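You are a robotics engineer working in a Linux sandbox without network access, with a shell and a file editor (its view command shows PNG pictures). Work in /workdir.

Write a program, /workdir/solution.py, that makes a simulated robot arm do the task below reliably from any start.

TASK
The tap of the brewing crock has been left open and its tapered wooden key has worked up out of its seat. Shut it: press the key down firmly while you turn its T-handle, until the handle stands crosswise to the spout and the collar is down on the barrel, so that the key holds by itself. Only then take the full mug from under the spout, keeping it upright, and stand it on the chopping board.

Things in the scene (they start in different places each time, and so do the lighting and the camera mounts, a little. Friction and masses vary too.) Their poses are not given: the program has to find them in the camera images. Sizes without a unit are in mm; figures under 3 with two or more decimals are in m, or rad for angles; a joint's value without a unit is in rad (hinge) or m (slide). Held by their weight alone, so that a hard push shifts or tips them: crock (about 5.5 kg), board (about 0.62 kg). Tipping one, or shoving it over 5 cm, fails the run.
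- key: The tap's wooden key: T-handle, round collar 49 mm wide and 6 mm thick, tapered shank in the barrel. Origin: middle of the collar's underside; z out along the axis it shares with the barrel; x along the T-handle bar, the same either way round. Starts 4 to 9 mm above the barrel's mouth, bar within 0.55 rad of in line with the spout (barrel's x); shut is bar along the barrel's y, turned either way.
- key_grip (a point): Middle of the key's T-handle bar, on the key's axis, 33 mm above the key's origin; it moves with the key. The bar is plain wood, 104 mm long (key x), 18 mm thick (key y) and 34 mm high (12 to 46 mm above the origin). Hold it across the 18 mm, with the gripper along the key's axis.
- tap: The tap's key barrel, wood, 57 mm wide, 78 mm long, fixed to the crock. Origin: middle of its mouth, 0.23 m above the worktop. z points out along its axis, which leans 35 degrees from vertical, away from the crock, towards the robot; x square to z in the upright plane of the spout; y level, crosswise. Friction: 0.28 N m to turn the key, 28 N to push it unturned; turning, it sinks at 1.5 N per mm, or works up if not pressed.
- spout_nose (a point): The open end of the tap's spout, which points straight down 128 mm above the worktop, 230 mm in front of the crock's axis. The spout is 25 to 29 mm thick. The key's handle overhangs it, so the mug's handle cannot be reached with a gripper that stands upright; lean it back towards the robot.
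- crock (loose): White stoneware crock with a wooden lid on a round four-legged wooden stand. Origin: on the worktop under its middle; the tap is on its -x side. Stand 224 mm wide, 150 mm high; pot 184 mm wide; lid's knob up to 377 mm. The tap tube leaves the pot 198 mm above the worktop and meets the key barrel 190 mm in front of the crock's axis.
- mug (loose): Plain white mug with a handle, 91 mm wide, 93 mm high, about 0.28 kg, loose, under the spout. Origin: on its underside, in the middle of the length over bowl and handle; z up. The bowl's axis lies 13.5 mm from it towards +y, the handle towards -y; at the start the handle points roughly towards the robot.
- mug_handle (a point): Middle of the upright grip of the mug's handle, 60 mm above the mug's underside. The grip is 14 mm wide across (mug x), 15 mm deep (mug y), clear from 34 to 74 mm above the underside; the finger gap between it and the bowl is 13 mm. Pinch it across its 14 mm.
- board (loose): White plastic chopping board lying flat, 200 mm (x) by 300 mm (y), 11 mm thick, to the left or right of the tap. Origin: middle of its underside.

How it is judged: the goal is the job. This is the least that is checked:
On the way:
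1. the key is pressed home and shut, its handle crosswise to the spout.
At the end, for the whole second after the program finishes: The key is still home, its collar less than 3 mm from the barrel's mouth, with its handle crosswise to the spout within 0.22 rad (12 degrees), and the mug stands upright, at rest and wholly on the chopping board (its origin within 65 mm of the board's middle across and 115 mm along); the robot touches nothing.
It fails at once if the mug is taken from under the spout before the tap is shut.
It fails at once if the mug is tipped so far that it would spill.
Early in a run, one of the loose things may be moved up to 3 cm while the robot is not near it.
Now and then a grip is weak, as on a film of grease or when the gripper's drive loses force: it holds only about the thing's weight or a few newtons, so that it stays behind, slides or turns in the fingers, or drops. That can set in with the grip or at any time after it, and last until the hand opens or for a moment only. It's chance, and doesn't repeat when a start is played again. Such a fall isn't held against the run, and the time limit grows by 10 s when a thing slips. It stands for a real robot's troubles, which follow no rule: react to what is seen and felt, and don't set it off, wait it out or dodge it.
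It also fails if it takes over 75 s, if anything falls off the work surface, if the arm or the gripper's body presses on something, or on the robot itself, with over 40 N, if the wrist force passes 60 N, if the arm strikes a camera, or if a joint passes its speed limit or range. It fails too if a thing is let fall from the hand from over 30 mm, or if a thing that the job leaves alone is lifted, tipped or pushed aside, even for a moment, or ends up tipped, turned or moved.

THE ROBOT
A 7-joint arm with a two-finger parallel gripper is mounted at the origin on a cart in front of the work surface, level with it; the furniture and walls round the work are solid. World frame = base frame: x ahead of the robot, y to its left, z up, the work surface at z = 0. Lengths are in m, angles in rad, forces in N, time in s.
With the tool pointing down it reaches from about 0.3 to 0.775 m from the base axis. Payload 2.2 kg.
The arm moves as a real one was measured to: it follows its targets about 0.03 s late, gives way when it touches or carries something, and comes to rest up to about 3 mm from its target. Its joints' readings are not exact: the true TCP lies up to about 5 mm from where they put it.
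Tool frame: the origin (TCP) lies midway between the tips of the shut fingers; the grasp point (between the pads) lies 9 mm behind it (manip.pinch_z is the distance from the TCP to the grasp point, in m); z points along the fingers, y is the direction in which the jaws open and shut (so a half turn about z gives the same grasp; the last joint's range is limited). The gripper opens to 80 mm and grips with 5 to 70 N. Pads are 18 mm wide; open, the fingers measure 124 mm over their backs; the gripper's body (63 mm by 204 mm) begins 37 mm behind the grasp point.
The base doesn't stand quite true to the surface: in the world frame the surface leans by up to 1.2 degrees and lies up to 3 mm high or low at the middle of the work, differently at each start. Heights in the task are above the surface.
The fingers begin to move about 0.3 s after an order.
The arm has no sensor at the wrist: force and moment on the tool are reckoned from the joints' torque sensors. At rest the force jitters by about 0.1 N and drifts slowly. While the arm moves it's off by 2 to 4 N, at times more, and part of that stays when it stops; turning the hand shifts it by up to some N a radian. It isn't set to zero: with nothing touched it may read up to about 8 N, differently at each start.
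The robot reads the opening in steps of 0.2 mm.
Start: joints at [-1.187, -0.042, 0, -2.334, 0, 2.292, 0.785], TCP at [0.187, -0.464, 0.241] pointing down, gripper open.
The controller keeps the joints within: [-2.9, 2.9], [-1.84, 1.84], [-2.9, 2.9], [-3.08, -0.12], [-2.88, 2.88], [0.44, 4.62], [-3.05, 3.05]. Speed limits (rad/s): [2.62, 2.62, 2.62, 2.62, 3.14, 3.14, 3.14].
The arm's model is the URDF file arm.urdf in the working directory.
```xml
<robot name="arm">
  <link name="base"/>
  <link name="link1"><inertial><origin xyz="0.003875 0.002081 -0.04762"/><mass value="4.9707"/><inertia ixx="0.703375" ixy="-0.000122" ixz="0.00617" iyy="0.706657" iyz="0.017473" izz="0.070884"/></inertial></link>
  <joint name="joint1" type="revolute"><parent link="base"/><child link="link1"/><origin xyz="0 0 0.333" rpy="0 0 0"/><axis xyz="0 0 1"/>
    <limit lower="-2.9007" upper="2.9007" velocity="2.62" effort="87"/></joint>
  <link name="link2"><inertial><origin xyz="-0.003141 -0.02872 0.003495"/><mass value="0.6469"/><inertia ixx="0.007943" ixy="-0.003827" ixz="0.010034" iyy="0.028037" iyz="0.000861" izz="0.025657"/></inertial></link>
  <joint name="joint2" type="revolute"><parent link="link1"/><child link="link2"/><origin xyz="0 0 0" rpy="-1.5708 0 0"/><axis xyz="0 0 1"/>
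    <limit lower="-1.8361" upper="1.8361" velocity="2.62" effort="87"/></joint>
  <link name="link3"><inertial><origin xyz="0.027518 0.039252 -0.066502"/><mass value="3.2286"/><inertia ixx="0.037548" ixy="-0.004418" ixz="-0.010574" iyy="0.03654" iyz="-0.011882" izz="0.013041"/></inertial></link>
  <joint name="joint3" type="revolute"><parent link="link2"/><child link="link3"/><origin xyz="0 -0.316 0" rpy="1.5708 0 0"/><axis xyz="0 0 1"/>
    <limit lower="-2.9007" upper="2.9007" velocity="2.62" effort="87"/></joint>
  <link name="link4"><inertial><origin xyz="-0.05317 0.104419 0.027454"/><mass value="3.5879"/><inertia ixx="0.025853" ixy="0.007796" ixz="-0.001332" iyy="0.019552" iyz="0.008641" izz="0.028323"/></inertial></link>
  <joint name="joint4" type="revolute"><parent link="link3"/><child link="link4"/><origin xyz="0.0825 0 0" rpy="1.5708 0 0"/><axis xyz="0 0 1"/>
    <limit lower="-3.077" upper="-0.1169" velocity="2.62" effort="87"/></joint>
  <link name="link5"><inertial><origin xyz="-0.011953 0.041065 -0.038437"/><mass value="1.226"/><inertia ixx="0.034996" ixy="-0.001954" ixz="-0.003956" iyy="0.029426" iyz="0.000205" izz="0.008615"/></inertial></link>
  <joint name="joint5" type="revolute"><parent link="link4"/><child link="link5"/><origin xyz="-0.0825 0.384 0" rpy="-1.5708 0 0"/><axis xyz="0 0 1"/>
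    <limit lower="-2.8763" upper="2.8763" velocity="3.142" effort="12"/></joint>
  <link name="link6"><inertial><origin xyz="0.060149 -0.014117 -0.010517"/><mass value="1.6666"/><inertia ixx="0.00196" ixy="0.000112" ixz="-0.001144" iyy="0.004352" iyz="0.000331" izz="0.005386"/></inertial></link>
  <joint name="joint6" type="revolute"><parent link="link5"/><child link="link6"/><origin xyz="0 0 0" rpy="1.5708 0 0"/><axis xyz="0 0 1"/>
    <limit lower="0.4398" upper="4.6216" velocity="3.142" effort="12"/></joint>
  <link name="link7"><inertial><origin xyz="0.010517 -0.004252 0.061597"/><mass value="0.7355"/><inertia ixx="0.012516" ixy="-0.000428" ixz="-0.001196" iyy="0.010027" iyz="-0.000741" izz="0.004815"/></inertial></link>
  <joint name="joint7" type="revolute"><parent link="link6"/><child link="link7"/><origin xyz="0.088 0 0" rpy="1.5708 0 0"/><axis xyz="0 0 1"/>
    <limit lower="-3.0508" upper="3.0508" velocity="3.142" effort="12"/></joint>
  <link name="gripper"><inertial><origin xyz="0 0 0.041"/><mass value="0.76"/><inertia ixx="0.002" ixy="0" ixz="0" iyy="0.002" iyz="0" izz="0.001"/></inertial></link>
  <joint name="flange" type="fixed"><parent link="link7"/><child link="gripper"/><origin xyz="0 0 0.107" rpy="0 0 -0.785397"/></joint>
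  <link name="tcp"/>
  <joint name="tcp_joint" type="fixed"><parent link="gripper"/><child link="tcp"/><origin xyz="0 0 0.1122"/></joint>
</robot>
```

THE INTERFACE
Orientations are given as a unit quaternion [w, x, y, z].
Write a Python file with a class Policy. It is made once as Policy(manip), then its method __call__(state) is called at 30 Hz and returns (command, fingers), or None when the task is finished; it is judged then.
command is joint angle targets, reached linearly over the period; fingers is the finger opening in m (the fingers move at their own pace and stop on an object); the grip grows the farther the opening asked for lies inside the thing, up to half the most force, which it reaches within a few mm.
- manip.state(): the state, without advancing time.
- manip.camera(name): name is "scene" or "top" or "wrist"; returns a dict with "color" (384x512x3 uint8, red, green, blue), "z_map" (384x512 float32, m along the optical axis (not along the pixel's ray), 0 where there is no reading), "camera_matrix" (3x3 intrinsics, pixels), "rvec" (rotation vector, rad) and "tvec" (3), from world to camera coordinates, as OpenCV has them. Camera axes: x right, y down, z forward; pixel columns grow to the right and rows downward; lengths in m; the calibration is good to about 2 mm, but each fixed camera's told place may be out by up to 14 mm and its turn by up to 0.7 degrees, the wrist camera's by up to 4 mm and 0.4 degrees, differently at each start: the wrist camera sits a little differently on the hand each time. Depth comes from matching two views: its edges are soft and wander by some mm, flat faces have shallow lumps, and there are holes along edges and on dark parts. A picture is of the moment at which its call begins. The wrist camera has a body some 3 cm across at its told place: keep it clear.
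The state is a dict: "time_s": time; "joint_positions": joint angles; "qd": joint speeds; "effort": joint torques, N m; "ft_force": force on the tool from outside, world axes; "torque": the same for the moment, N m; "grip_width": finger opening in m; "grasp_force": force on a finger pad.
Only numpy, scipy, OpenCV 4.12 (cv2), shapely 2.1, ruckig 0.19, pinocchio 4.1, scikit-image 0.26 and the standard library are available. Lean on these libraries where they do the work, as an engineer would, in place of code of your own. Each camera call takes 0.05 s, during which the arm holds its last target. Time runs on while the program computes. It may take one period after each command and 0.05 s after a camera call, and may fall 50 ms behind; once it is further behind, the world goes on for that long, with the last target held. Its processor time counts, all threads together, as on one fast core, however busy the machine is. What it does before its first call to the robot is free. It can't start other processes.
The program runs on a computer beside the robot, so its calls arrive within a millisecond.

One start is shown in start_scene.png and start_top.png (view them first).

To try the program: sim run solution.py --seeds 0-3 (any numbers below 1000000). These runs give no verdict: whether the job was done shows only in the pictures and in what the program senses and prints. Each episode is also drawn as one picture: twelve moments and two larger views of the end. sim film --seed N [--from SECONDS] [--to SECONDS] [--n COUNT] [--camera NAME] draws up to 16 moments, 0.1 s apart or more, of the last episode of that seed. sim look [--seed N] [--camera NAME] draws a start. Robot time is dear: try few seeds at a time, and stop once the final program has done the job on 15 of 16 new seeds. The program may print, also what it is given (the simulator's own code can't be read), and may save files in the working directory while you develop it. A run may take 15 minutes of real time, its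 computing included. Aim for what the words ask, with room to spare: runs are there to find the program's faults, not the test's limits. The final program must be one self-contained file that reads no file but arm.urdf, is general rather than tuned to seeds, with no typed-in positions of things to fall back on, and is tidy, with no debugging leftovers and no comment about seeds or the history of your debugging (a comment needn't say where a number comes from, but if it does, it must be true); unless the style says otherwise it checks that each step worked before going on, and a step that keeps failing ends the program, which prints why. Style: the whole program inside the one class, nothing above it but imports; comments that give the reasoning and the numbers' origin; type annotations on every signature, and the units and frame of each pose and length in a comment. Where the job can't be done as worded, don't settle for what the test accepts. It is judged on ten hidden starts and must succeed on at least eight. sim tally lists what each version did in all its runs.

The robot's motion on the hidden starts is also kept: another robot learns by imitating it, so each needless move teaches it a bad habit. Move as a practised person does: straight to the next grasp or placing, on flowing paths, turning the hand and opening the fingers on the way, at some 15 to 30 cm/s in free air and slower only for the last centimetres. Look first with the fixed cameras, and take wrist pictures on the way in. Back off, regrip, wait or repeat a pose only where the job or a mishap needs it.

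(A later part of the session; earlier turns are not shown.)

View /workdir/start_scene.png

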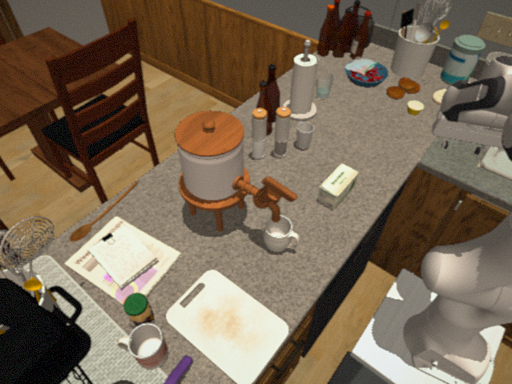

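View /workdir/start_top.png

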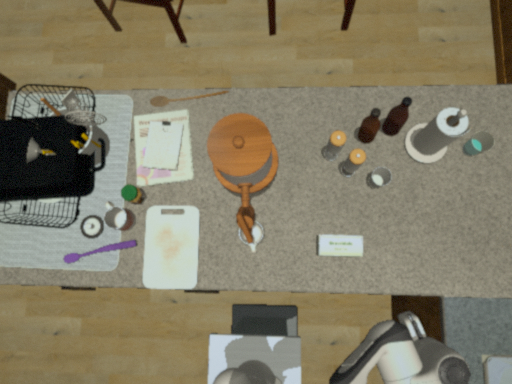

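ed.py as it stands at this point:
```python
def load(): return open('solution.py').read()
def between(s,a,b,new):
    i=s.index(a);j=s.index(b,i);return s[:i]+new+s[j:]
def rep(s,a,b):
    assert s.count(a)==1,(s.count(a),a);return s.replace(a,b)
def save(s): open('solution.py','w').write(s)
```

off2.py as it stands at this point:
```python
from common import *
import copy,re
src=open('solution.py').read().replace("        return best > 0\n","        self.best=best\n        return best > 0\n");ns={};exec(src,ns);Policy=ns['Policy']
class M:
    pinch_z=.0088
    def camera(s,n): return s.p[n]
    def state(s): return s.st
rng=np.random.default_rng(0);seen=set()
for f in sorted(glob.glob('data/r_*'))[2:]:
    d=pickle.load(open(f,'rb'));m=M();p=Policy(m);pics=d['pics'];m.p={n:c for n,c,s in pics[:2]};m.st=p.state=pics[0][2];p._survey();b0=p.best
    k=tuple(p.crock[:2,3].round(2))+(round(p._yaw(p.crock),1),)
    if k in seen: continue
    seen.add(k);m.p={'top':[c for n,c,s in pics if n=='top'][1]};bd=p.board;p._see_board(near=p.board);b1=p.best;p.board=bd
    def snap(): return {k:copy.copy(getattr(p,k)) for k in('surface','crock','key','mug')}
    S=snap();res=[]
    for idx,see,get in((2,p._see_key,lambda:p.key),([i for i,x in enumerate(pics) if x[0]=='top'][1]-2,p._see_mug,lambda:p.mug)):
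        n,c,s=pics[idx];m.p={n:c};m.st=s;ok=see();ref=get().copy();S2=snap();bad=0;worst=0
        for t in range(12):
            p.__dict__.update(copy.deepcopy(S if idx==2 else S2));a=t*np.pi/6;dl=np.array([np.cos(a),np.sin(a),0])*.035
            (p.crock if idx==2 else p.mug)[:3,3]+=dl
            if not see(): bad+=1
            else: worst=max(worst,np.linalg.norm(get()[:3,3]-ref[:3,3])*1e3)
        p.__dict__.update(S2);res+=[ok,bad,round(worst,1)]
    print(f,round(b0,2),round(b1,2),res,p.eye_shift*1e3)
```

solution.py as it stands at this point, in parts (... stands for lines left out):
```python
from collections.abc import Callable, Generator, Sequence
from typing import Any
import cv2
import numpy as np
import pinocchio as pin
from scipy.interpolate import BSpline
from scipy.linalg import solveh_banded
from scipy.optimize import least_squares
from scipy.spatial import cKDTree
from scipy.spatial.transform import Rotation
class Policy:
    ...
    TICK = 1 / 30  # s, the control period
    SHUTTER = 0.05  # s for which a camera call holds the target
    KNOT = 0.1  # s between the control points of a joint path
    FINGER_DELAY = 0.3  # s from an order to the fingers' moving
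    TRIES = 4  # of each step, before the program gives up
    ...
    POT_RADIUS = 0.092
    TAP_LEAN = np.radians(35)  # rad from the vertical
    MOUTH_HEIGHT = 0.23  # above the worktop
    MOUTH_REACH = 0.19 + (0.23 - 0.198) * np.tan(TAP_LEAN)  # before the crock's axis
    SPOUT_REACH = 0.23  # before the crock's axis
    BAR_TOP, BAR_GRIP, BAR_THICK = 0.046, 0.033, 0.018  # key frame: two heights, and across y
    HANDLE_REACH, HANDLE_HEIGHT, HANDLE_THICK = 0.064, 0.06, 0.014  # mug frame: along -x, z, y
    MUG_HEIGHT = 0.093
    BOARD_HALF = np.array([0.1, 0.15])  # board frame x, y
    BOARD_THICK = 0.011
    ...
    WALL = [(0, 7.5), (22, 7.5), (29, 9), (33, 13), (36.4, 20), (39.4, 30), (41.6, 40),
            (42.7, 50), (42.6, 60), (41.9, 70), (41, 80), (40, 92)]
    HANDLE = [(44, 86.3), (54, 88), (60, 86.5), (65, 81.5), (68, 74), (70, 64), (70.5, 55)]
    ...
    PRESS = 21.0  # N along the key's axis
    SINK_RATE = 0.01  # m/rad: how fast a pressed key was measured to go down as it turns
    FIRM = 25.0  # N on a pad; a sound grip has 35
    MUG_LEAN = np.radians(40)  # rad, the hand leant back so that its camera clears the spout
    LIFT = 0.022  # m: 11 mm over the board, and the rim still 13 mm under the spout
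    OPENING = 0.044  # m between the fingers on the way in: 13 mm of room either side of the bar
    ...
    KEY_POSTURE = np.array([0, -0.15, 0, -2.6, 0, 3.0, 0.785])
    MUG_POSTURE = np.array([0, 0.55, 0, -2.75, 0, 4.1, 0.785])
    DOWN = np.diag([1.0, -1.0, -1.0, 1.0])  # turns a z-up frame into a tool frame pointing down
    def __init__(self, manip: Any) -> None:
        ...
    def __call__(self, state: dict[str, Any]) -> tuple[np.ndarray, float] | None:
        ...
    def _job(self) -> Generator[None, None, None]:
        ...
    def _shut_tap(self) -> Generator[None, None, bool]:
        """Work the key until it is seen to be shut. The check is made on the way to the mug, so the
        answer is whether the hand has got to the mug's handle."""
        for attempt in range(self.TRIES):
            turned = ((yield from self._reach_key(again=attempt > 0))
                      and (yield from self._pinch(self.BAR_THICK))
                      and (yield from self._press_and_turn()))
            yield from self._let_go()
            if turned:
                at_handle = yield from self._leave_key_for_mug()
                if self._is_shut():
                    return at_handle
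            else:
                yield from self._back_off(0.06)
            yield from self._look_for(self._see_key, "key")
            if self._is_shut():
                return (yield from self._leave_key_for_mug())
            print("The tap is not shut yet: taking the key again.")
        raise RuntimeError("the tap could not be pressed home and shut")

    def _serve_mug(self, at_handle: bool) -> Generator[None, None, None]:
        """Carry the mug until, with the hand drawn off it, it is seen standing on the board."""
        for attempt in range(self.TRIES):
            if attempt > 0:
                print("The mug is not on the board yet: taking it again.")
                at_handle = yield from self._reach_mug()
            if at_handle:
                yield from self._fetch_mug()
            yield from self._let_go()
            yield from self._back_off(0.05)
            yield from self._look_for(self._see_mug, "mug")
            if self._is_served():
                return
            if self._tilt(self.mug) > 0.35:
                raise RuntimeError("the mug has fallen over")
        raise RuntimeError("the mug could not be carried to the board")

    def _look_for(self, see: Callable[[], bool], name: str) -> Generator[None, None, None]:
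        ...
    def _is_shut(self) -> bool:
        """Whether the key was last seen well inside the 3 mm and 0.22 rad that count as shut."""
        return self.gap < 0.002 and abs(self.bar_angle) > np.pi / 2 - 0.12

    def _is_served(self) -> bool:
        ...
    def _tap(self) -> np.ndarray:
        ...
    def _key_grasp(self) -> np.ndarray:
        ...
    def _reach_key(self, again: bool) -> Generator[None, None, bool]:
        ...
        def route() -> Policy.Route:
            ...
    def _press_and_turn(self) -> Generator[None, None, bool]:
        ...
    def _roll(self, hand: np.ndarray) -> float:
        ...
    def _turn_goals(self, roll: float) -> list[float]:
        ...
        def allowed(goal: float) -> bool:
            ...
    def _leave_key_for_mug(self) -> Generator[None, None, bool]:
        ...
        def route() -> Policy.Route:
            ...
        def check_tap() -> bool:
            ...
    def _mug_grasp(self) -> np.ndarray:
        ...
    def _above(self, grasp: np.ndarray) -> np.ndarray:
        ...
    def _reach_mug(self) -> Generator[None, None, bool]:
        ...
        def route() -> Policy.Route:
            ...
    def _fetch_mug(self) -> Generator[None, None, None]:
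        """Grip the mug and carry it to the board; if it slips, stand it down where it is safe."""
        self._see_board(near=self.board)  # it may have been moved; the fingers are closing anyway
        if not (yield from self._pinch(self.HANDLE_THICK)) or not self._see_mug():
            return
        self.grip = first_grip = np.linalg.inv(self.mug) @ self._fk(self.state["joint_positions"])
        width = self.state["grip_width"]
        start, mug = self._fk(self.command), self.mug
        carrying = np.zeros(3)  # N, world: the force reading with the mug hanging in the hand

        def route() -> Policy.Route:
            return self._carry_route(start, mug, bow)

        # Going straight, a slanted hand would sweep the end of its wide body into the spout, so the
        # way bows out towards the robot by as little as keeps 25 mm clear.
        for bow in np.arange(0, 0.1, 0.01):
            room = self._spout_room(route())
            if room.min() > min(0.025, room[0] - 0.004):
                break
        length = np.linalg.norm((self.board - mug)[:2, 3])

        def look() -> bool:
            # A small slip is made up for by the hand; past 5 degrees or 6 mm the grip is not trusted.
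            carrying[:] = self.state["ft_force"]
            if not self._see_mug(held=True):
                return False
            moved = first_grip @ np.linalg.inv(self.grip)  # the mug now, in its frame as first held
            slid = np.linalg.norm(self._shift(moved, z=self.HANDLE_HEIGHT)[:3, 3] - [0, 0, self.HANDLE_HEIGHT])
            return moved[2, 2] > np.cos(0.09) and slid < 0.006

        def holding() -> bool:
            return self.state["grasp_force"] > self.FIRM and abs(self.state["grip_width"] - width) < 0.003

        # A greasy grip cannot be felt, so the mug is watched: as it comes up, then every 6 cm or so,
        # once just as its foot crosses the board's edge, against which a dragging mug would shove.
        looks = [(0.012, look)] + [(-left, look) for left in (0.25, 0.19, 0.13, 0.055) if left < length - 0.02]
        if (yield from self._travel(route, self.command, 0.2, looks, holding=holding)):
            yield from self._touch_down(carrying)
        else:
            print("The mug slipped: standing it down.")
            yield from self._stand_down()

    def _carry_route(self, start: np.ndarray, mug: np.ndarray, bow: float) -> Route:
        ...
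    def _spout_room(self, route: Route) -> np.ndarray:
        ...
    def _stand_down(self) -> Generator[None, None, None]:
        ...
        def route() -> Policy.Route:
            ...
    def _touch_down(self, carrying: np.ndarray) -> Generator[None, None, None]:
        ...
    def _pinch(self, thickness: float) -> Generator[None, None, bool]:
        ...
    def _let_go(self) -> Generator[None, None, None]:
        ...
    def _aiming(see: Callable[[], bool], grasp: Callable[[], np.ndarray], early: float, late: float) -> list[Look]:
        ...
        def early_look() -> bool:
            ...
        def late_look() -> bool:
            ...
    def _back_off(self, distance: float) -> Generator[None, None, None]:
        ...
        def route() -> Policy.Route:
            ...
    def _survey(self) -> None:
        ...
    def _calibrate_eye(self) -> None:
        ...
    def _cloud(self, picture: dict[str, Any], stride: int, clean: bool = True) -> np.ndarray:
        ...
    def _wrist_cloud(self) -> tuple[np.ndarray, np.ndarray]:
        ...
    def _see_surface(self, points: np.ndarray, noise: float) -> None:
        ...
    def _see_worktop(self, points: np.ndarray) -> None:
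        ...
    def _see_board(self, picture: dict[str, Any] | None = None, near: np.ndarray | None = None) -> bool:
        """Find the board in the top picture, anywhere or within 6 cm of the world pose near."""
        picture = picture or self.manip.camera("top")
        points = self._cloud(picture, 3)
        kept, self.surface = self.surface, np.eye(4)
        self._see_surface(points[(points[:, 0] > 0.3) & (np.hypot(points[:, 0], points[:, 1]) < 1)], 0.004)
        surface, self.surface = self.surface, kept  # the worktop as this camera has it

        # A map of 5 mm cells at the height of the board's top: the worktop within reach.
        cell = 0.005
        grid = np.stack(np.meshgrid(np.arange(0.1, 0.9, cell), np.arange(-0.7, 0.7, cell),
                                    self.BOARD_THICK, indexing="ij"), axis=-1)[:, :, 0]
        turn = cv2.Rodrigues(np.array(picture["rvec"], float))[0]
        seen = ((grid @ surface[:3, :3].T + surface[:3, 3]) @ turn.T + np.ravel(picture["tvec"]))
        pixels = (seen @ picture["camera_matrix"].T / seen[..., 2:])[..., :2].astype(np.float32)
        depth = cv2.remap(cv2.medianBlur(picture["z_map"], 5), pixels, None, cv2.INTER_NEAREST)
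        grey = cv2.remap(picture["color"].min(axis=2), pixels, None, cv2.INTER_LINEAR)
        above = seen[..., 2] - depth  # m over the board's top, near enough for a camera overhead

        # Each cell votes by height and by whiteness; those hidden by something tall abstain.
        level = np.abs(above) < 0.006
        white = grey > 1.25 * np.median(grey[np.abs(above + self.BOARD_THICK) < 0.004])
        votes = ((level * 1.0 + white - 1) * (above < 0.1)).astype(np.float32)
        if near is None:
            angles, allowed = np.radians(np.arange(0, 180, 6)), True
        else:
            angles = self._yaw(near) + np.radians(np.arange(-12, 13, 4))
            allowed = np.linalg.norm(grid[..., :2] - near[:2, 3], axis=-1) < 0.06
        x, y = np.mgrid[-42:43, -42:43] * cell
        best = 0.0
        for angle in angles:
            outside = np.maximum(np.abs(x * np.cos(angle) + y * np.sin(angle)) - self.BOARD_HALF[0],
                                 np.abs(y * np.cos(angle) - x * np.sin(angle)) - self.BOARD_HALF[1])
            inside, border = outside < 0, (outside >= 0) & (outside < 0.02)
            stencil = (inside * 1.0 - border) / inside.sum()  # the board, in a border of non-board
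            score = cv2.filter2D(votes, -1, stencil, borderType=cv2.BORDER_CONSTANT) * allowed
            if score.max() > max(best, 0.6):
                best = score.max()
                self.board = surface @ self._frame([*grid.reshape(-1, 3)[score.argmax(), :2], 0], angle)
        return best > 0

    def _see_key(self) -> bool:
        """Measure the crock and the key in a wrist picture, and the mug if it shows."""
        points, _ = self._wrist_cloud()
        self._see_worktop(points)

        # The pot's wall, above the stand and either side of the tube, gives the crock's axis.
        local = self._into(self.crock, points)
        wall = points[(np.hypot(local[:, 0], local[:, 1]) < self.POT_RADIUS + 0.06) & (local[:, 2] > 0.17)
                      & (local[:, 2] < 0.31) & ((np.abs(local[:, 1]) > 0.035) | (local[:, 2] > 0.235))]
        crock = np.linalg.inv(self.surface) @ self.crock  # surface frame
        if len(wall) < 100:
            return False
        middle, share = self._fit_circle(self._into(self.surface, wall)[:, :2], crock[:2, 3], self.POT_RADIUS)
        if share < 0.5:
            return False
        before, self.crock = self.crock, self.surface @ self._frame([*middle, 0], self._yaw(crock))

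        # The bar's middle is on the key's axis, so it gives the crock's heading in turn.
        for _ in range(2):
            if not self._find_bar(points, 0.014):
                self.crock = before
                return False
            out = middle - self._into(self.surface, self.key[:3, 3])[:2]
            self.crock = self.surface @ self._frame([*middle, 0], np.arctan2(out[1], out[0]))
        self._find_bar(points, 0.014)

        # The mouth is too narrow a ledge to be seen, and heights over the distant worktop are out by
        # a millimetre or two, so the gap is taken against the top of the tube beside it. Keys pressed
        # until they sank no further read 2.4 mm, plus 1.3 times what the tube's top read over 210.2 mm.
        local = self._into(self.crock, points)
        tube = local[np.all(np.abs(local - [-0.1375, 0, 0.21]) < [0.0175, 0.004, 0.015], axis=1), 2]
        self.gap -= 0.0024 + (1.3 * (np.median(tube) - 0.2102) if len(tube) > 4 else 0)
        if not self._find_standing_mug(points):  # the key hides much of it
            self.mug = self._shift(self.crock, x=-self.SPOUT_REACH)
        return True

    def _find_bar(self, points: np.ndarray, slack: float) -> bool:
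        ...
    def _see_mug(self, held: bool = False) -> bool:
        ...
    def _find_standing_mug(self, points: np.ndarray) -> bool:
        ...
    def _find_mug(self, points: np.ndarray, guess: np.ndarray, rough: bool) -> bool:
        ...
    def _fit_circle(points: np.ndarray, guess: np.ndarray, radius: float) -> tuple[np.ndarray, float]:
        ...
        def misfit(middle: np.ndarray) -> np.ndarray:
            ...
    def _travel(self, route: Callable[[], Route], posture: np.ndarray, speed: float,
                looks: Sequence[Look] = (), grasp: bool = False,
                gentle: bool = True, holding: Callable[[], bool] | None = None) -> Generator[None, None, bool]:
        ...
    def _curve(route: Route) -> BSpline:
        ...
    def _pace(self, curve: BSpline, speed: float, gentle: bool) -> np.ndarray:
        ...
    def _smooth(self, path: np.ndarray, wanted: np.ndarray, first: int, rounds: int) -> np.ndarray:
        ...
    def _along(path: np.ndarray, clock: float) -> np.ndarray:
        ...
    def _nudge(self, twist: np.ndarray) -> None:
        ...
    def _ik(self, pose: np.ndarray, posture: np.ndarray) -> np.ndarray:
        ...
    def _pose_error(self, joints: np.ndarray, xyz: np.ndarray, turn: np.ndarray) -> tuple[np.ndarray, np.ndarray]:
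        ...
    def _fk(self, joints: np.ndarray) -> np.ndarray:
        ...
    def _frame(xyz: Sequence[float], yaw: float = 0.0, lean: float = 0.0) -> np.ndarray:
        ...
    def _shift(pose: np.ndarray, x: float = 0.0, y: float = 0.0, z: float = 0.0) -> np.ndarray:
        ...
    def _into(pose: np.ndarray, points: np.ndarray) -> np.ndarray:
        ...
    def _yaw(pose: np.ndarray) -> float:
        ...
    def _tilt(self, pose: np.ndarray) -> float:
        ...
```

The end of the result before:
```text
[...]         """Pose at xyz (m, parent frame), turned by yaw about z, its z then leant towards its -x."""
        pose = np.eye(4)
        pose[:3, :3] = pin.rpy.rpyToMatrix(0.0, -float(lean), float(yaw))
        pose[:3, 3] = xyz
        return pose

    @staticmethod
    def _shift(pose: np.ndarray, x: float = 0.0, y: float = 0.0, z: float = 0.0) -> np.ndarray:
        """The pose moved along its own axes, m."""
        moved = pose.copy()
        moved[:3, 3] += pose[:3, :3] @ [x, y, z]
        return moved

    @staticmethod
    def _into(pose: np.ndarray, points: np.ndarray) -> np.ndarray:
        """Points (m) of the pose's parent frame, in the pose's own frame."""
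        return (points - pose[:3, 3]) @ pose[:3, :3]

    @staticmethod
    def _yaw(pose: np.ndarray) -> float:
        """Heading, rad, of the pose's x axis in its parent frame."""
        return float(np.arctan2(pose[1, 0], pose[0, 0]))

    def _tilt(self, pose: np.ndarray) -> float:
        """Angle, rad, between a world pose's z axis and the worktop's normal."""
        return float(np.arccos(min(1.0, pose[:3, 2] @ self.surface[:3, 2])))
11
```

```bash
cd /workdir; cat > e5.py <<'E'
from ed import *
s=load()
s=between(s,"        # The pot's wall, above the stand","        # The bar's middle is on",'''        # The pot's wall, above the stand and either side of the tube, gives the crock's axis. The
        # first pass allows for the top camera's error and for the crock's having been moved.
        before = self.crock
        crock = np.linalg.inv(self.surface) @ before  # surface frame
        for doubt in (0.07, 0.02):  # m
            x, y, z = self._into(self.surface @ crock, points).T
            wall = points[(np.hypot(x, y) < self.POT_RADIUS + doubt) & (z > 0.17) & (z < 0.31)
                          & ((np.abs(y) > 0.035) | (z > 0.235))]
            if len(wall) < 100:
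                return False
            middle, share = self._fit_circle(self._into(self.surface, wall)[:, :2], crock[:2, 3], self.POT_RADIUS)
            crock = self._frame([*middle, 0], self._yaw(crock))
        if share < 0.6:
            return False
        self.crock = self.surface @ crock

''')
s=rep(s,'''            yield from self._let_go()
            if turned:
''','''            self._see_board(near=self.board)  # it may have been moved; the arm is clear of it here
            yield from self._let_go()
            if turned:
''')
s=rep(s,"        self._see_board(near=self.board)  # it may have been moved; the fingers are closing anyway\n","        self._see_board(near=self.board)  # while the fingers close; kept as it was if the arm hides it\n")
s=rep(s,"max(best, 0.6)","max(best, 0.6 if near is None else 0.75)")
s=rep(s,"np.pi / 2 - 0.12","np.pi / 2 - 0.1")
save(s)
E
python e5.py; sed -i 's/(p.crock if idx==2 else p.mug)\[:3,3\]+=dl/(p.crock if idx==2 else p.mug)[:3,3]+=dl/' off2.py; OMP_NUM_THREADS=1 python off2.py; sed -n 283,715p solution.py
```

```text
data/r_4887970451.pkl 1.1 1.1 [True, 2, np.float64(0.0), True, 0, np.float64(0.0)] [-2.0317 -1.8394 -0.9572]
data/r_4887970454.pkl 1.15 1.17 [True, 2, np.float64(0.0), True, 0, np.float64(0.0)] [ 0.0738 -1.0686  2.3168]
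data/r_4887973867.pkl 1.1 0.0 [True, 0, np.float64(0.0), True, 0, np.float64(0.0)] [ 0.323  -0.8329 -2.8926]
data/r_4887976632.pkl 1.07 1.11 [True, 5, np.float64(0.0), True, 0, np.float64(0.0)] [ 3.743  -1.0521 -0.0262]
data/r_4902393357.pkl 1.06 1.1 [True, 4, np.float64(0.0), True, 0, np.float64(0.0)] [ 0.1915 -2.0579  3.6741]
data/r_4903952915.pkl 1.1 0.95 [True, 4, np.float64(0.0), True, 0, np.float64(0.0)] [0.5302 0.4302 1.493 ]
data/r_5098607438.pkl 1.15 1.12 [True, 2, np.float64(0.0), True, 0, np.float64(0.0)] [1.7487 0.8187 1.0577]
data/r_5098666380.pkl 1.04 0.87 [True, 4, np.float64(0.0), True, 0, np.float64(0.0)] [ 0.6511 -2.3597  1.7737]
data/r_5111825854.pkl 1.09 1.07 [True, 2, np.float64(0.0), True, 0, np.float64(0.0)] [ 3.2152  1.5507 -1.3784]
data/r_5113609976.pkl 1.04 0.0 [True, 0, np.float64(0.0), True, 0, np.float64(0.0)] [ 4.143  -1.4807 -1.2184]
data/r_5222449827.pkl 1.07 0.0 [True, 4, np.float64(0.0), True, 0, np.float64(0.0)] [-0.9811 -0.6655  3.0047]
data/r_5238485966.pkl 1.1 0.0 [True, 4, np.float64(0.0), True, 0, np.float64(0.0)] [ 0.6046 -2.6347  2.4537]
data/r_5255821828.pkl 0.96 1.03 [True, 2, np.float64(0.0), True, 0, np.float64(0.0)] [ 2.1201 -1.7743  1.3521]
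data/r_5271735223.pkl 0.98 0.84 [True, 2, np.float64(0.0), True, 0, np.float64(0.0)] [-0.7955  2.523   3.3516]

    def _leave_key_for_mug(self) -> Generator[None, None, bool]:
        """Draw off the key and swing down to the mug's handle; True on getting there. A picture from
        the top of the swing checks the tap, and the hand stops there unless it is shut."""
        start = self._fk(self.command)
        clear = max(0.005, 0.07 + self._into(self._key_grasp(), start[:3, 3])[2])  # m still to draw off

        def route() -> Policy.Route:
            grasp = self._mug_grasp()
            # Clear of the bar along the key's axis, then down 30 cm or more before the crock's
            # axis: the camera leads the TCP by 3 cm, and the shut key reaches out to 25 cm.
            reach = max(0.31, -(np.linalg.inv(self.crock) @ grasp)[0, 3] + 0.01)
            out = start @ self._frame([0, 0, -clear], 0.3 * self._roll(start))  # starting to turn back
            crest = self.crock @ self._frame([-reach, 0, 0.3], 0, self.TAP_LEAN) @ self.DOWN
            above = grasp.copy()
            above[:3, 3] += self.mug[:3, :3] @ [-0.025, 0, 0.075]
            return [(start, 1), (out, 0.6), (crest, 0.1), (above, 0.5), (self._above(grasp), 0.9), (grasp, 1)]

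        def check_tap() -> bool:
            return self._see_key() and self._is_shut()

        looks = [] if self._is_shut() else [(0.082, check_tap)]
        looks += self._aiming(self._see_mug, self._mug_grasp, -0.13, -0.065)
        return (yield from self._travel(route, self.MUG_POSTURE, 0.24, looks, grasp=True))

    # ---------------------------------------------------------------- the mug

    def _mug_grasp(self) -> np.ndarray:
        """World pose of the tool, leant back, with the handle's grip between its pads."""
        # Each further degree of lean draws the camera 2 mm back from the spout, which is needed if
        # the handle is nearer to the crock's axis than its usual 29 cm.
        handle = self._into(self.crock, self._shift(self.mug, x=-self.HANDLE_REACH)[:3, 3])
        lean = self.MUG_LEAN + np.radians(np.clip((0.282 - np.hypot(*handle[:2])) / 0.002, 0, 10))
        pinch = self._frame([-self.HANDLE_REACH, 0, self.HANDLE_HEIGHT], 0, lean)
        return self._shift(self.mug @ pinch @ self.DOWN, z=self.manip.pinch_z)

    def _above(self, grasp: np.ndarray) -> np.ndarray:
        """World pose of the tool from which it comes down astride the handle to this grasp."""
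        pose = grasp.copy()
        pose[:3, 3] += self.mug[:3, :3] @ [-0.015, 0, 0.03]
        return pose

    def _reach_mug(self) -> Generator[None, None, bool]:
        """Go back to the handle from close by."""
        start = self._fk(self.command)

        def route() -> Policy.Route:
            return [(start, 0.6), (self._above(self._mug_grasp()), 0.9), (self._mug_grasp(), 1)]

        return (yield from self._travel(route, self.command, 0.2, grasp=True))

    def _fetch_mug(self) -> Generator[None, None, None]:
        """Grip the mug and carry it to the board; if it slips, stand it down where it is safe."""
        self._see_board(near=self.board)  # while the fingers close; kept as it was if the arm hides it
        if not (yield from self._pinch(self.HANDLE_THICK)) or not self._see_mug():
            return
        self.grip = first_grip = np.linalg.inv(self.mug) @ self._fk(self.state["joint_positions"])
        width = self.state["grip_width"]
        start, mug = self._fk(self.command), self.mug
        carrying = np.zeros(3)  # N, world: the force reading with the mug hanging in the hand

        def route() -> Policy.Route:
            return self._carry_route(start, mug, bow)

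        # Going straight, a slanted hand would sweep the end of its wide body into the spout, so the
        # way bows out towards the robot by as little as keeps 25 mm clear.
        for bow in np.arange(0, 0.1, 0.01):
            room = self._spout_room(route())
            if room.min() > min(0.025, room[0] - 0.004):
                break
        length = np.linalg.norm((self.board - mug)[:2, 3])

        def look() -> bool:
            # A small slip is made up for by the hand; past 5 degrees or 6 mm the grip is not trusted.
            carrying[:] = self.state["ft_force"]
            if not self._see_mug(held=True):
                return False
            moved = first_grip @ np.linalg.inv(self.grip)  # the mug now, in its frame as first held
            slid = np.linalg.norm(self._shift(moved, z=self.HANDLE_HEIGHT)[:3, 3] - [0, 0, self.HANDLE_HEIGHT])
            return moved[2, 2] > np.cos(0.09) and slid < 0.006

        def holding() -> bool:
            return self.state["grasp_force"] > self.FIRM and abs(self.state["grip_width"] - width) < 0.003

        # A greasy grip cannot be felt, so the mug is watched: as it comes up, then every 6 cm or so,
        # once just as its foot crosses the board's edge, against which a dragging mug would shove.
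        looks = [(0.012, look)] + [(-left, look) for left in (0.25, 0.19, 0.13, 0.055) if left < length - 0.02]
        if (yield from self._travel(route, self.command, 0.2, looks, holding=holding)):
            yield from self._touch_down(carrying)
        else:
            print("The mug slipped: standing it down.")
            yield from self._stand_down()

    def _carry_route(self, start: np.ndarray, mug: np.ndarray, bow: float) -> Route:
        """Route from the tool's world pose start, holding the mug at its world pose, to the middle of
        the board; it bows away from the crock by about bow, m."""
        on_top = np.linalg.inv(self.surface)
        here, there = on_top @ mug, on_top @ self.board  # surface frame
        # The mug ends turned most of the way into line with the arm, which spares the wrist.
        swing = 0.7 * (np.arctan2(there[1, 3], there[0, 3]) - self._yaw(here))
        # The mug's origin, which is to be in the board's middle, is 13.5 mm towards the handle.
        way = self._shift(self._frame(there[:3, 3], self._yaw(here) + swing), x=0.0135)[:2, 3] - here[:2, 3]
        back = -bow * (on_top @ self.crock)[:2, 0]
        corner = min(0.3, 0.035 / np.linalg.norm(way))  # share of the way that rounds off each end

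        # Low all the way, so that a mug that slips meets the worktop before it can spill. The end
        # is 1 mm into the board, which the arm's give turns into 3 N at most.
        route = [(start, 1.0)]
        for share, bowed, height in ((0, 0, self.LIFT), (corner, 0.5, self.LIFT), (0.4, 1, self.LIFT),
                                     (1 - corner, 0.2, self.LIFT), (1, 0, self.LIFT),
                                     (1, 0, self.BOARD_THICK - 0.001)):
            xy = here[:2, 3] + share * way + bowed * back
            route.append((self.surface @ self._frame([*xy, height], self._yaw(here) + share * swing) @ self.grip, 1.0))
        return route

    def _spout_room(self, route: Route) -> np.ndarray:
        """Level distance, m, between the hand and the spout at points along a route."""
        # Tool frame: the leading edge of the gripper's body, and the front of the camera.
        front = np.array([(0.0315, y, -0.046) for y in np.linspace(-0.102, 0.102, 15)] + [(0.082, 0.013, -0.082)])
        rows = self._curve(route)(np.linspace(0, 1, 60))
        points = front @ Rotation.from_quat(rows[:, 3:7]).as_matrix().transpose(0, 2, 1) + rows[:, None, :3]
        spout = self._shift(self.crock, x=-self.SPOUT_REACH, z=0.16)
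        return np.linalg.norm(self._into(spout, points)[..., :2], axis=2).min(axis=1) - 0.0145

    def _stand_down(self) -> Generator[None, None, None]:
        """Stand a slipped mug upright, wholly on or off the board, unless it is out of the hand."""
        if not self._see_mug(held=True) or self.state["grip_width"] < self.HANDLE_THICK / 2:
            return
        start = self._fk(self.command)
        place = (np.linalg.inv(self.board) @ self.mug)[:2, 3]  # board frame
        # 6 cm from the board's edge: the foot's radius, and what the top camera may be out by.
        on_board = bool(np.all(np.abs(place) < self.BOARD_HALF))
        if on_board:
            place = np.clip(place, [-0.02, -0.06], [0.02, 0.06])
        elif np.all(np.abs(place) < self.BOARD_HALF + 0.06):
            k = np.argmax(np.abs(place) - self.BOARD_HALF)
            place[k] = np.copysign(self.BOARD_HALF[k] + 0.06, place[k])
        on_top = np.linalg.inv(self.surface)
        xy = (on_top @ self._shift(self.board, *place))[:2, 3]
        mug = self._frame([*xy, self.BOARD_THICK * on_board], self._yaw(on_top @ self.mug))
        end = self.surface @ mug @ self.grip
        over = end.copy()
        over[2, 3] = max(start[2, 3], end[2, 3])

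        def route() -> Policy.Route:
            return [(start, 1), (over, 1), (end, 1)]

        yield from self._travel(route, self.command, 0.12)

    def _touch_down(self, carrying: np.ndarray) -> Generator[None, None, None]:
        """Lower the mug until the board takes its 2.7 N off the reading carrying (N, world)."""
        for _ in range(12):
            if (self.state["ft_force"] - carrying)[2] > 2.5:
                break
            self._nudge(np.r_[-0.0005 * self.surface[:3, 2], 0, 0, 0])
            yield

    # ---------------------------------------------------------------- the hand

    def _pinch(self, thickness: float) -> Generator[None, None, bool]:
        """Wait for the closing fingers; True if they grip something this thick (m) firmly."""
        aim = self.command.copy()
        for _ in range(int(1.2 / self.TICK)):
            if self.state["grasp_force"] > self.FIRM + 5:
                break
            if self.state["grasp_force"] < 1:  # meanwhile take out the arm's resting error
                self.command += 0.15 * (aim - self.state["joint_positions"])
            yield
        good = self.state["grasp_force"] > self.FIRM and abs(self.state["grip_width"] - thickness) < 0.005
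        if not good:
            print("The grip did not take.")
        return good

    def _let_go(self) -> Generator[None, None, None]:
        """Open the hand. The fingers' delay is used to ease off whatever the arm is pressing with,
        so that it does not spring forward on being freed."""
        if self.fingers > 0:
            return
        self.fingers = self.OPENING
        tense, slack = self.command.copy(), np.array(self.state["joint_positions"])
        width = self.state["grip_width"]
        for tick in range(1, int(2 / self.TICK)):
            share = min(1, tick * self.TICK / self.FINGER_DELAY)
            self.command = tense + (slack - tense) * share**2 * (3 - 2 * share)
            if share == 1 and self.state["grip_width"] > min(width + 0.002, self.OPENING - 0.002):
                return
            yield
        raise RuntimeError("the fingers do not open")

    @staticmethod
    def _aiming(see: Callable[[], bool], grasp: Callable[[], np.ndarray], early: float, late: float) -> list[Look]:
        """Two looks on the way to a grasp (a world tool pose), at these marks, m. The hand goes in
        only if the thing was seen, and the late look left no more to correct than there is time for."""
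        seen = False

        def early_look() -> bool:
            nonlocal seen
            seen = see()
            return True

        def late_look() -> bool:
            before = grasp()[:3, 3]
            return (see() or seen) and bool(np.linalg.norm(grasp()[:3, 3] - before) < 0.015)

        return [(early, early_look), (late, late_look)]

    def _back_off(self, distance: float) -> Generator[None, None, None]:
        """Draw the hand back along its fingers by this far, m."""
        start = self._fk(self.command)

        def route() -> Policy.Route:
            return [(start, 1), (self._shift(start, z=-distance), 0.7)]

        yield from self._travel(route, self.command, 0.2, gentle=False)

    # ---------------------------------------------------------------- seeing

    def _survey(self) -> None:
        """Find the crock, key and board from above, and set the wrist camera right."""
        self._calibrate_eye()
        picture = self.manip.camera("top")
        points = self._cloud(picture, 1)
        points = points[np.hypot(points[:, 0], points[:, 1]) < 1.0]  # what the arm could reach
        self._see_surface(points[points[:, 0] > 0.3][::5], 0.004)
        points = self._into(self.surface, points)

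        # The lid is the only broad thing between the key's top and the knob, 0.33 to 0.38 m up,
        # that has the tap beside it: the densest disc of the pot's size at that height.
        high = points[(np.abs(points[:, 2] - 0.352) < 0.015) & (points[:, 0] > 0.4), :2]
        if len(high) < 500:
            raise RuntimeError("the crock is not in sight")
        crowd = cKDTree(high).query_ball_point(high[::20], self.POT_RADIUS, return_length=True)
        middle = high[::20][np.argmax(crowd)]
        for _ in range(3):
            middle = high[np.linalg.norm(high - middle, axis=1) < self.POT_RADIUS + 0.02].mean(axis=0)

        # The tap is what stands out from the pot towards the robot at the height of tube and key.
        out = middle - points[(points[:, 2] > 0.2) & (points[:, 2] < 0.31), :2]
        span = np.linalg.norm(out, axis=1)
        out = out[(span > 0.13) & (span < 0.29) & (out @ middle > 0.7 * span * np.linalg.norm(middle))]
        if len(out) < 50:
            raise RuntimeError("the tap is not in sight")
        self.crock = self.surface @ self._frame([*middle, 0], np.median(np.arctan2(out[:, 1], out[:, 0])))

        # Good enough to set off by; the wrist camera measures both before they are touched.
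        self.key = self._shift(self._tap(), z=0.0065)
        self.mug = self._shift(self.crock, x=-self.SPOUT_REACH)
        self._find_bar(self._into(np.linalg.inv(self.surface), points), 0.03)
        if not self._see_board(picture=picture):
            raise RuntimeError("the chopping board is not in sight")

    def _calibrate_eye(self) -> None:
        """Measure the wrist camera's misplacement on the open finger pads, which it has in view."""
        hand = self._fk(self.state["joint_positions"])
        points = self._into(hand, self._cloud(self.manip.camera("wrist"), 1, clean=False))
        points = points[(np.abs(points[:, 0]) < 0.02) & (np.abs(points[:, 2] + 0.017) < 0.012)]
        pads = []  # tool frame: each pad's side towards the camera, its face, its rear edge
        for side in (1, -1):
            finger = points[points[:, 1] * side > 0.03]
            if len(finger) < 500:
                return
            face = np.percentile(finger[:, 1] * side, 3)
            pad = finger[np.abs(finger[:, 1] * side - face - 0.004) < 0.002]
            pads.append([np.percentile(pad[:, 0], 80), face * side, np.percentile(pad[:, 2], 10)])
        # The pads are about 17 mm square and centred on the grasp point.
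        true = [0.008, 0, -2 * self.manip.pinch_z]
        self.eye_shift = np.clip(true - np.mean(pads, axis=0), -0.005, 0.005)

    def _cloud(self, picture: dict[str, Any], stride: int, clean: bool = True) -> np.ndarray:
        """World points, m, of a picture; if clean, without the smeared pixels along depth edges."""
        depth, lens = picture["z_map"], picture["camera_matrix"]
        good = depth > 0
        if clean:
            kernel = np.ones((3, 3), np.uint8)
            good &= cv2.dilate(depth, kernel) - cv2.erode(depth, kernel) < 0.03 * depth
        rows, cols = np.multiply(np.nonzero(good[::stride, ::stride]), stride)
        z = depth[rows, cols]
        local = np.c_[(cols - lens[0, 2]) / lens[0, 0] * z, (rows - lens[1, 2]) / lens[1, 1] * z, z]
        return (local - np.ravel(picture["tvec"])) @ cv2.Rodrigues(np.array(picture["rvec"], float))[0]

    def _wrist_cloud(self) -> tuple[np.ndarray, np.ndarray]:
        """World points, m, seen by the wrist camera, less the fingers; and the tool's world pose."""
        hand = self._fk(self.manip.state()["joint_positions"])
        points = self._cloud(self.manip.camera("wrist"), 2) + hand[:3, :3] @ self.eye_shift
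        local = self._into(hand, points)
        return points[(local[:, 2] > 0.008) | (np.abs(local[:, 0]) > 0.014)], hand

    def _see_surface(self, points: np.ndarray, noise: float) -> None:
        """Fit the worktop's plane to world points whose scatter is about noise, m."""
        height = self._into(self.surface, points)[:, 2]
        points, height = points[np.abs(height) < 0.04], height[np.abs(height) < 0.04]
        if len(points) < 300:
            return
        basis = np.c_[points[:, :2], np.ones(len(points))]
        misfit = height - np.median(height)
        for width in (4, 2, 1.5, 1, 1, 1):
            keep = np.abs(misfit) < width * noise
            plane = np.linalg.lstsq(basis[keep], points[keep, 2], rcond=None)[0]
            misfit = points[:, 2] - basis @ plane
        self.surface = np.eye(4)
        self.surface[:3, :3] = pin.exp3(np.array([plane[1], -plane[0], 0]))
        self.surface[2, 3] = plane[2]

    def _see_worktop(self, points: np.ndarray) -> None:
        """Refit the worktop to world points from the wrist camera, leaving out the board. The arm's
        own errors differ from pose to pose, so heights are taken within each picture."""
        points = points[::6]
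        off_board = np.any(np.abs(self._into(self.board, points)[:, :2]) > self.BOARD_HALF + 0.04, axis=1)
        self._see_surface(points[off_board], 0.002)

    def _see_board(self, picture: dict[str, Any] | None = None, near: np.ndarray | None = None) -> bool:
        """Find the board in the top picture, anywhere or within 6 cm of the world pose near."""
        picture = picture or self.manip.camera("top")
        points = self._cloud(picture, 3)
        kept, self.surface = self.surface, np.eye(4)
        self._see_surface(points[(points[:, 0] > 0.3) & (np.hypot(points[:, 0], points[:, 1]) < 1)], 0.004)
        surface, self.surface = self.surface, kept  # the worktop as this camera has it

        # A map of 5 mm cells at the height of the board's top: the worktop within reach.
        cell = 0.005
        grid = np.stack(np.meshgrid(np.arange(0.1, 0.9, cell), np.arange(-0.7, 0.7, cell),
                                    self.BOARD_THICK, indexing="ij"), axis=-1)[:, :, 0]
        turn = cv2.Rodrigues(np.array(picture["rvec"], float))[0]
        seen = ((grid @ surface[:3, :3].T + surface[:3, 3]) @ turn.T + np.ravel(picture["tvec"]))
        pixels = (seen @ picture["camera_matrix"].T / seen[..., 2:])[..., :2].astype(np.float32)
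        depth = cv2.remap(cv2.medianBlur(picture["z_map"], 5), pixels, None, cv2.INTER_NEAREST)
        grey = cv2.remap(picture["color"].min(axis=2), pixels, None, cv2.INTER_LINEAR)
        above = seen[..., 2] - depth  # m over the board's top, near enough for a camera overhead

        # Each cell votes by height and by whiteness; those hidden by something tall abstain.
        level = np.abs(above) < 0.006
        white = grey > 1.25 * np.median(grey[np.abs(above + self.BOARD_THICK) < 0.004])
        votes = ((level * 1.0 + white - 1) * (above < 0.1)).astype(np.float32)
        if near is None:
            angles, allowed = np.radians(np.arange(0, 180, 6)), True
        else:
            angles = self._yaw(near) + np.radians(np.arange(-12, 13, 4))
            allowed = np.linalg.norm(grid[..., :2] - near[:2, 3], axis=-1) < 0.06
        x, y = np.mgrid[-42:43, -42:43] * cell
        best = 0.0
        for angle in angles:
            outside = np.maximum(np.abs(x * np.cos(angle) + y * np.sin(angle)) - self.BOARD_HALF[0],
                                 np.abs(y * np.cos(angle) - x * np.sin(angle)) - self.BOARD_HALF[1])
            inside, border = outside < 0, (outside >= 0) & (outside < 0.02)
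            stencil = (inside * 1.0 - border) / inside.sum()  # the board, in a border of non-board
            score = cv2.filter2D(votes, -1, stencil, borderType=cv2.BORDER_CONSTANT) * allowed
            if score.max() > max(best, 0.6 if near is None else 0.75):
                best = score.max()
                self.board = surface @ self._frame([*grid.reshape(-1, 3)[score.argmax(), :2], 0], angle)
        return best > 0

    def _see_key(self) -> bool:
        """Measure the crock and the key in a wrist picture, and the mug if it shows."""
        points, _ = self._wrist_cloud()
        self._see_worktop(points)

        # The pot's wall, above the stand and either side of the tube, gives the crock's axis. The
        # first pass allows for the top camera's error and for the crock's having been moved.
        before = self.crock
        crock = np.linalg.inv(self.surface) @ before  # surface frame
        for doubt in (0.07, 0.02):  # m
            x, y, z = self._into(self.surface @ crock, points).T
            wall = points[(np.hypot(x, y) < self.POT_RADIUS + doubt) & (z > 0.17) & (z < 0.31)
                          & ((np.abs(y) > 0.035) | (z > 0.235))]
            if len(wall) < 100:
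                return False
            middle, share = self._fit_circle(self._into(self.surface, wall)[:, :2], crock[:2, 3], self.POT_RADIUS)
            crock = self._frame([*middle, 0], self._yaw(crock))
        if share < 0.6:
            return False
        self.crock = self.surface @ crock

        # The bar's middle is on the key's axis, so it gives the crock's heading in turn.
        for _ in range(2):
            if not self._find_bar(points, 0.014):
                self.crock = before
                return False
            out = middle - self._into(self.surface, self.key[:3, 3])[:2]
            self.crock = self.surface @ self._frame([*middle, 0], np.arctan2(out[1], out[0]))
        self._find_bar(points, 0.014)

        # The mouth is too narrow a ledge to be seen, and heights over the distant worktop are out by
        # a millimetre or two, so the gap is taken against the top of the tube beside it. Keys pressed
        # until they sank no further read 2.4 mm, plus 1.3 times what the tube's top read over 210.2 mm.
        local = self._into(self.crock, points)
        tube = local[np.all(np.abs(local - [-0.1375, 0, 0.21]) < [0.0175, 0.004, 0.015], axis=1), 2]
        self.gap -= 0.0024 + (1.3 * (np.median(tube) - 0.2102) if len(tube) > 4 else 0)
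        if not self._find_standing_mug(points):  # the key hides much of it
            self.mug = self._shift(self.crock, x=-self.SPOUT_REACH)
        return True

    def _find_bar(self, points: np.ndarray, slack: float) -> bool:
        """Set the key's pose from the bar's top face among world points; its length must come out
        within slack, m, of the true 104 mm."""
        tap = self._tap()
        local = self._into(tap, points)
        local = local[(np.hypot(local[:, 0], local[:, 1]) < 0.085) & (np.abs(local[:, 2] - 0.05) < 0.035)]
        if len(local) < 30:
            return False
        local = local[local[:, 2] > np.percentile(local[:, 2], 90) - 0.01]
        along = np.linalg.eigh(np.cov(local[:, :2].T))[1][:, 1]
        angle = float(np.arctan(along[1] / along[0]))
        turn = self._frame([0, 0, 0], angle)
        local = self._into(turn, local)
        low, high = np.percentile(local[:, :2], [0.5, 99.5], axis=0)
        if abs(high[0] - low[0] - 0.1) > slack or high[1] - low[1] > self.BAR_THICK + slack:
            return False
        middle = (low + high) / 2
        crown = local[np.all(np.abs(local[:, :2] - middle) < [0.03, 0.004], axis=1), 2]
        if len(crown) < 5:
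            return False
        self.gap, self.bar_angle = float(np.median(crown)) - self.BAR_TOP, angle
        self.key = self._shift(tap @ turn, *middle, self.gap)
        return True

    def _see_mug(self, held: bool = False) -> bool:
        """Measure the mug in a wrist picture; if it is held, its place in the hand as well."""
        points, hand = self._wrist_cloud()
        if held:
            guess = hand @ np.linalg.inv(self.grip)
            found = self._find_mug(points, guess, rough=False) or self._find_mug(points, guess, rough=True)
            self.grip = np.linalg.inv(self.mug) @ hand if found else self.grip
            return found
        self._see_worktop(points)
        return self._find_standing_mug(points)

    def _find_standing_mug(self, points: np.ndarray) -> bool:
        """Find the mug among world points. The fit's tilt is only good to 2 degrees or so, so a mug
        that seems within 4 degrees of upright is taken to stand flat."""
        if not self._find_mug(points, self.mug, rough=True):
            return False
        if self._tilt(self.mug) < 0.07:
            belly = np.linalg.inv(self.surface) @ self._shift(self.mug, z=self.HANDLE_HEIGHT)
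```

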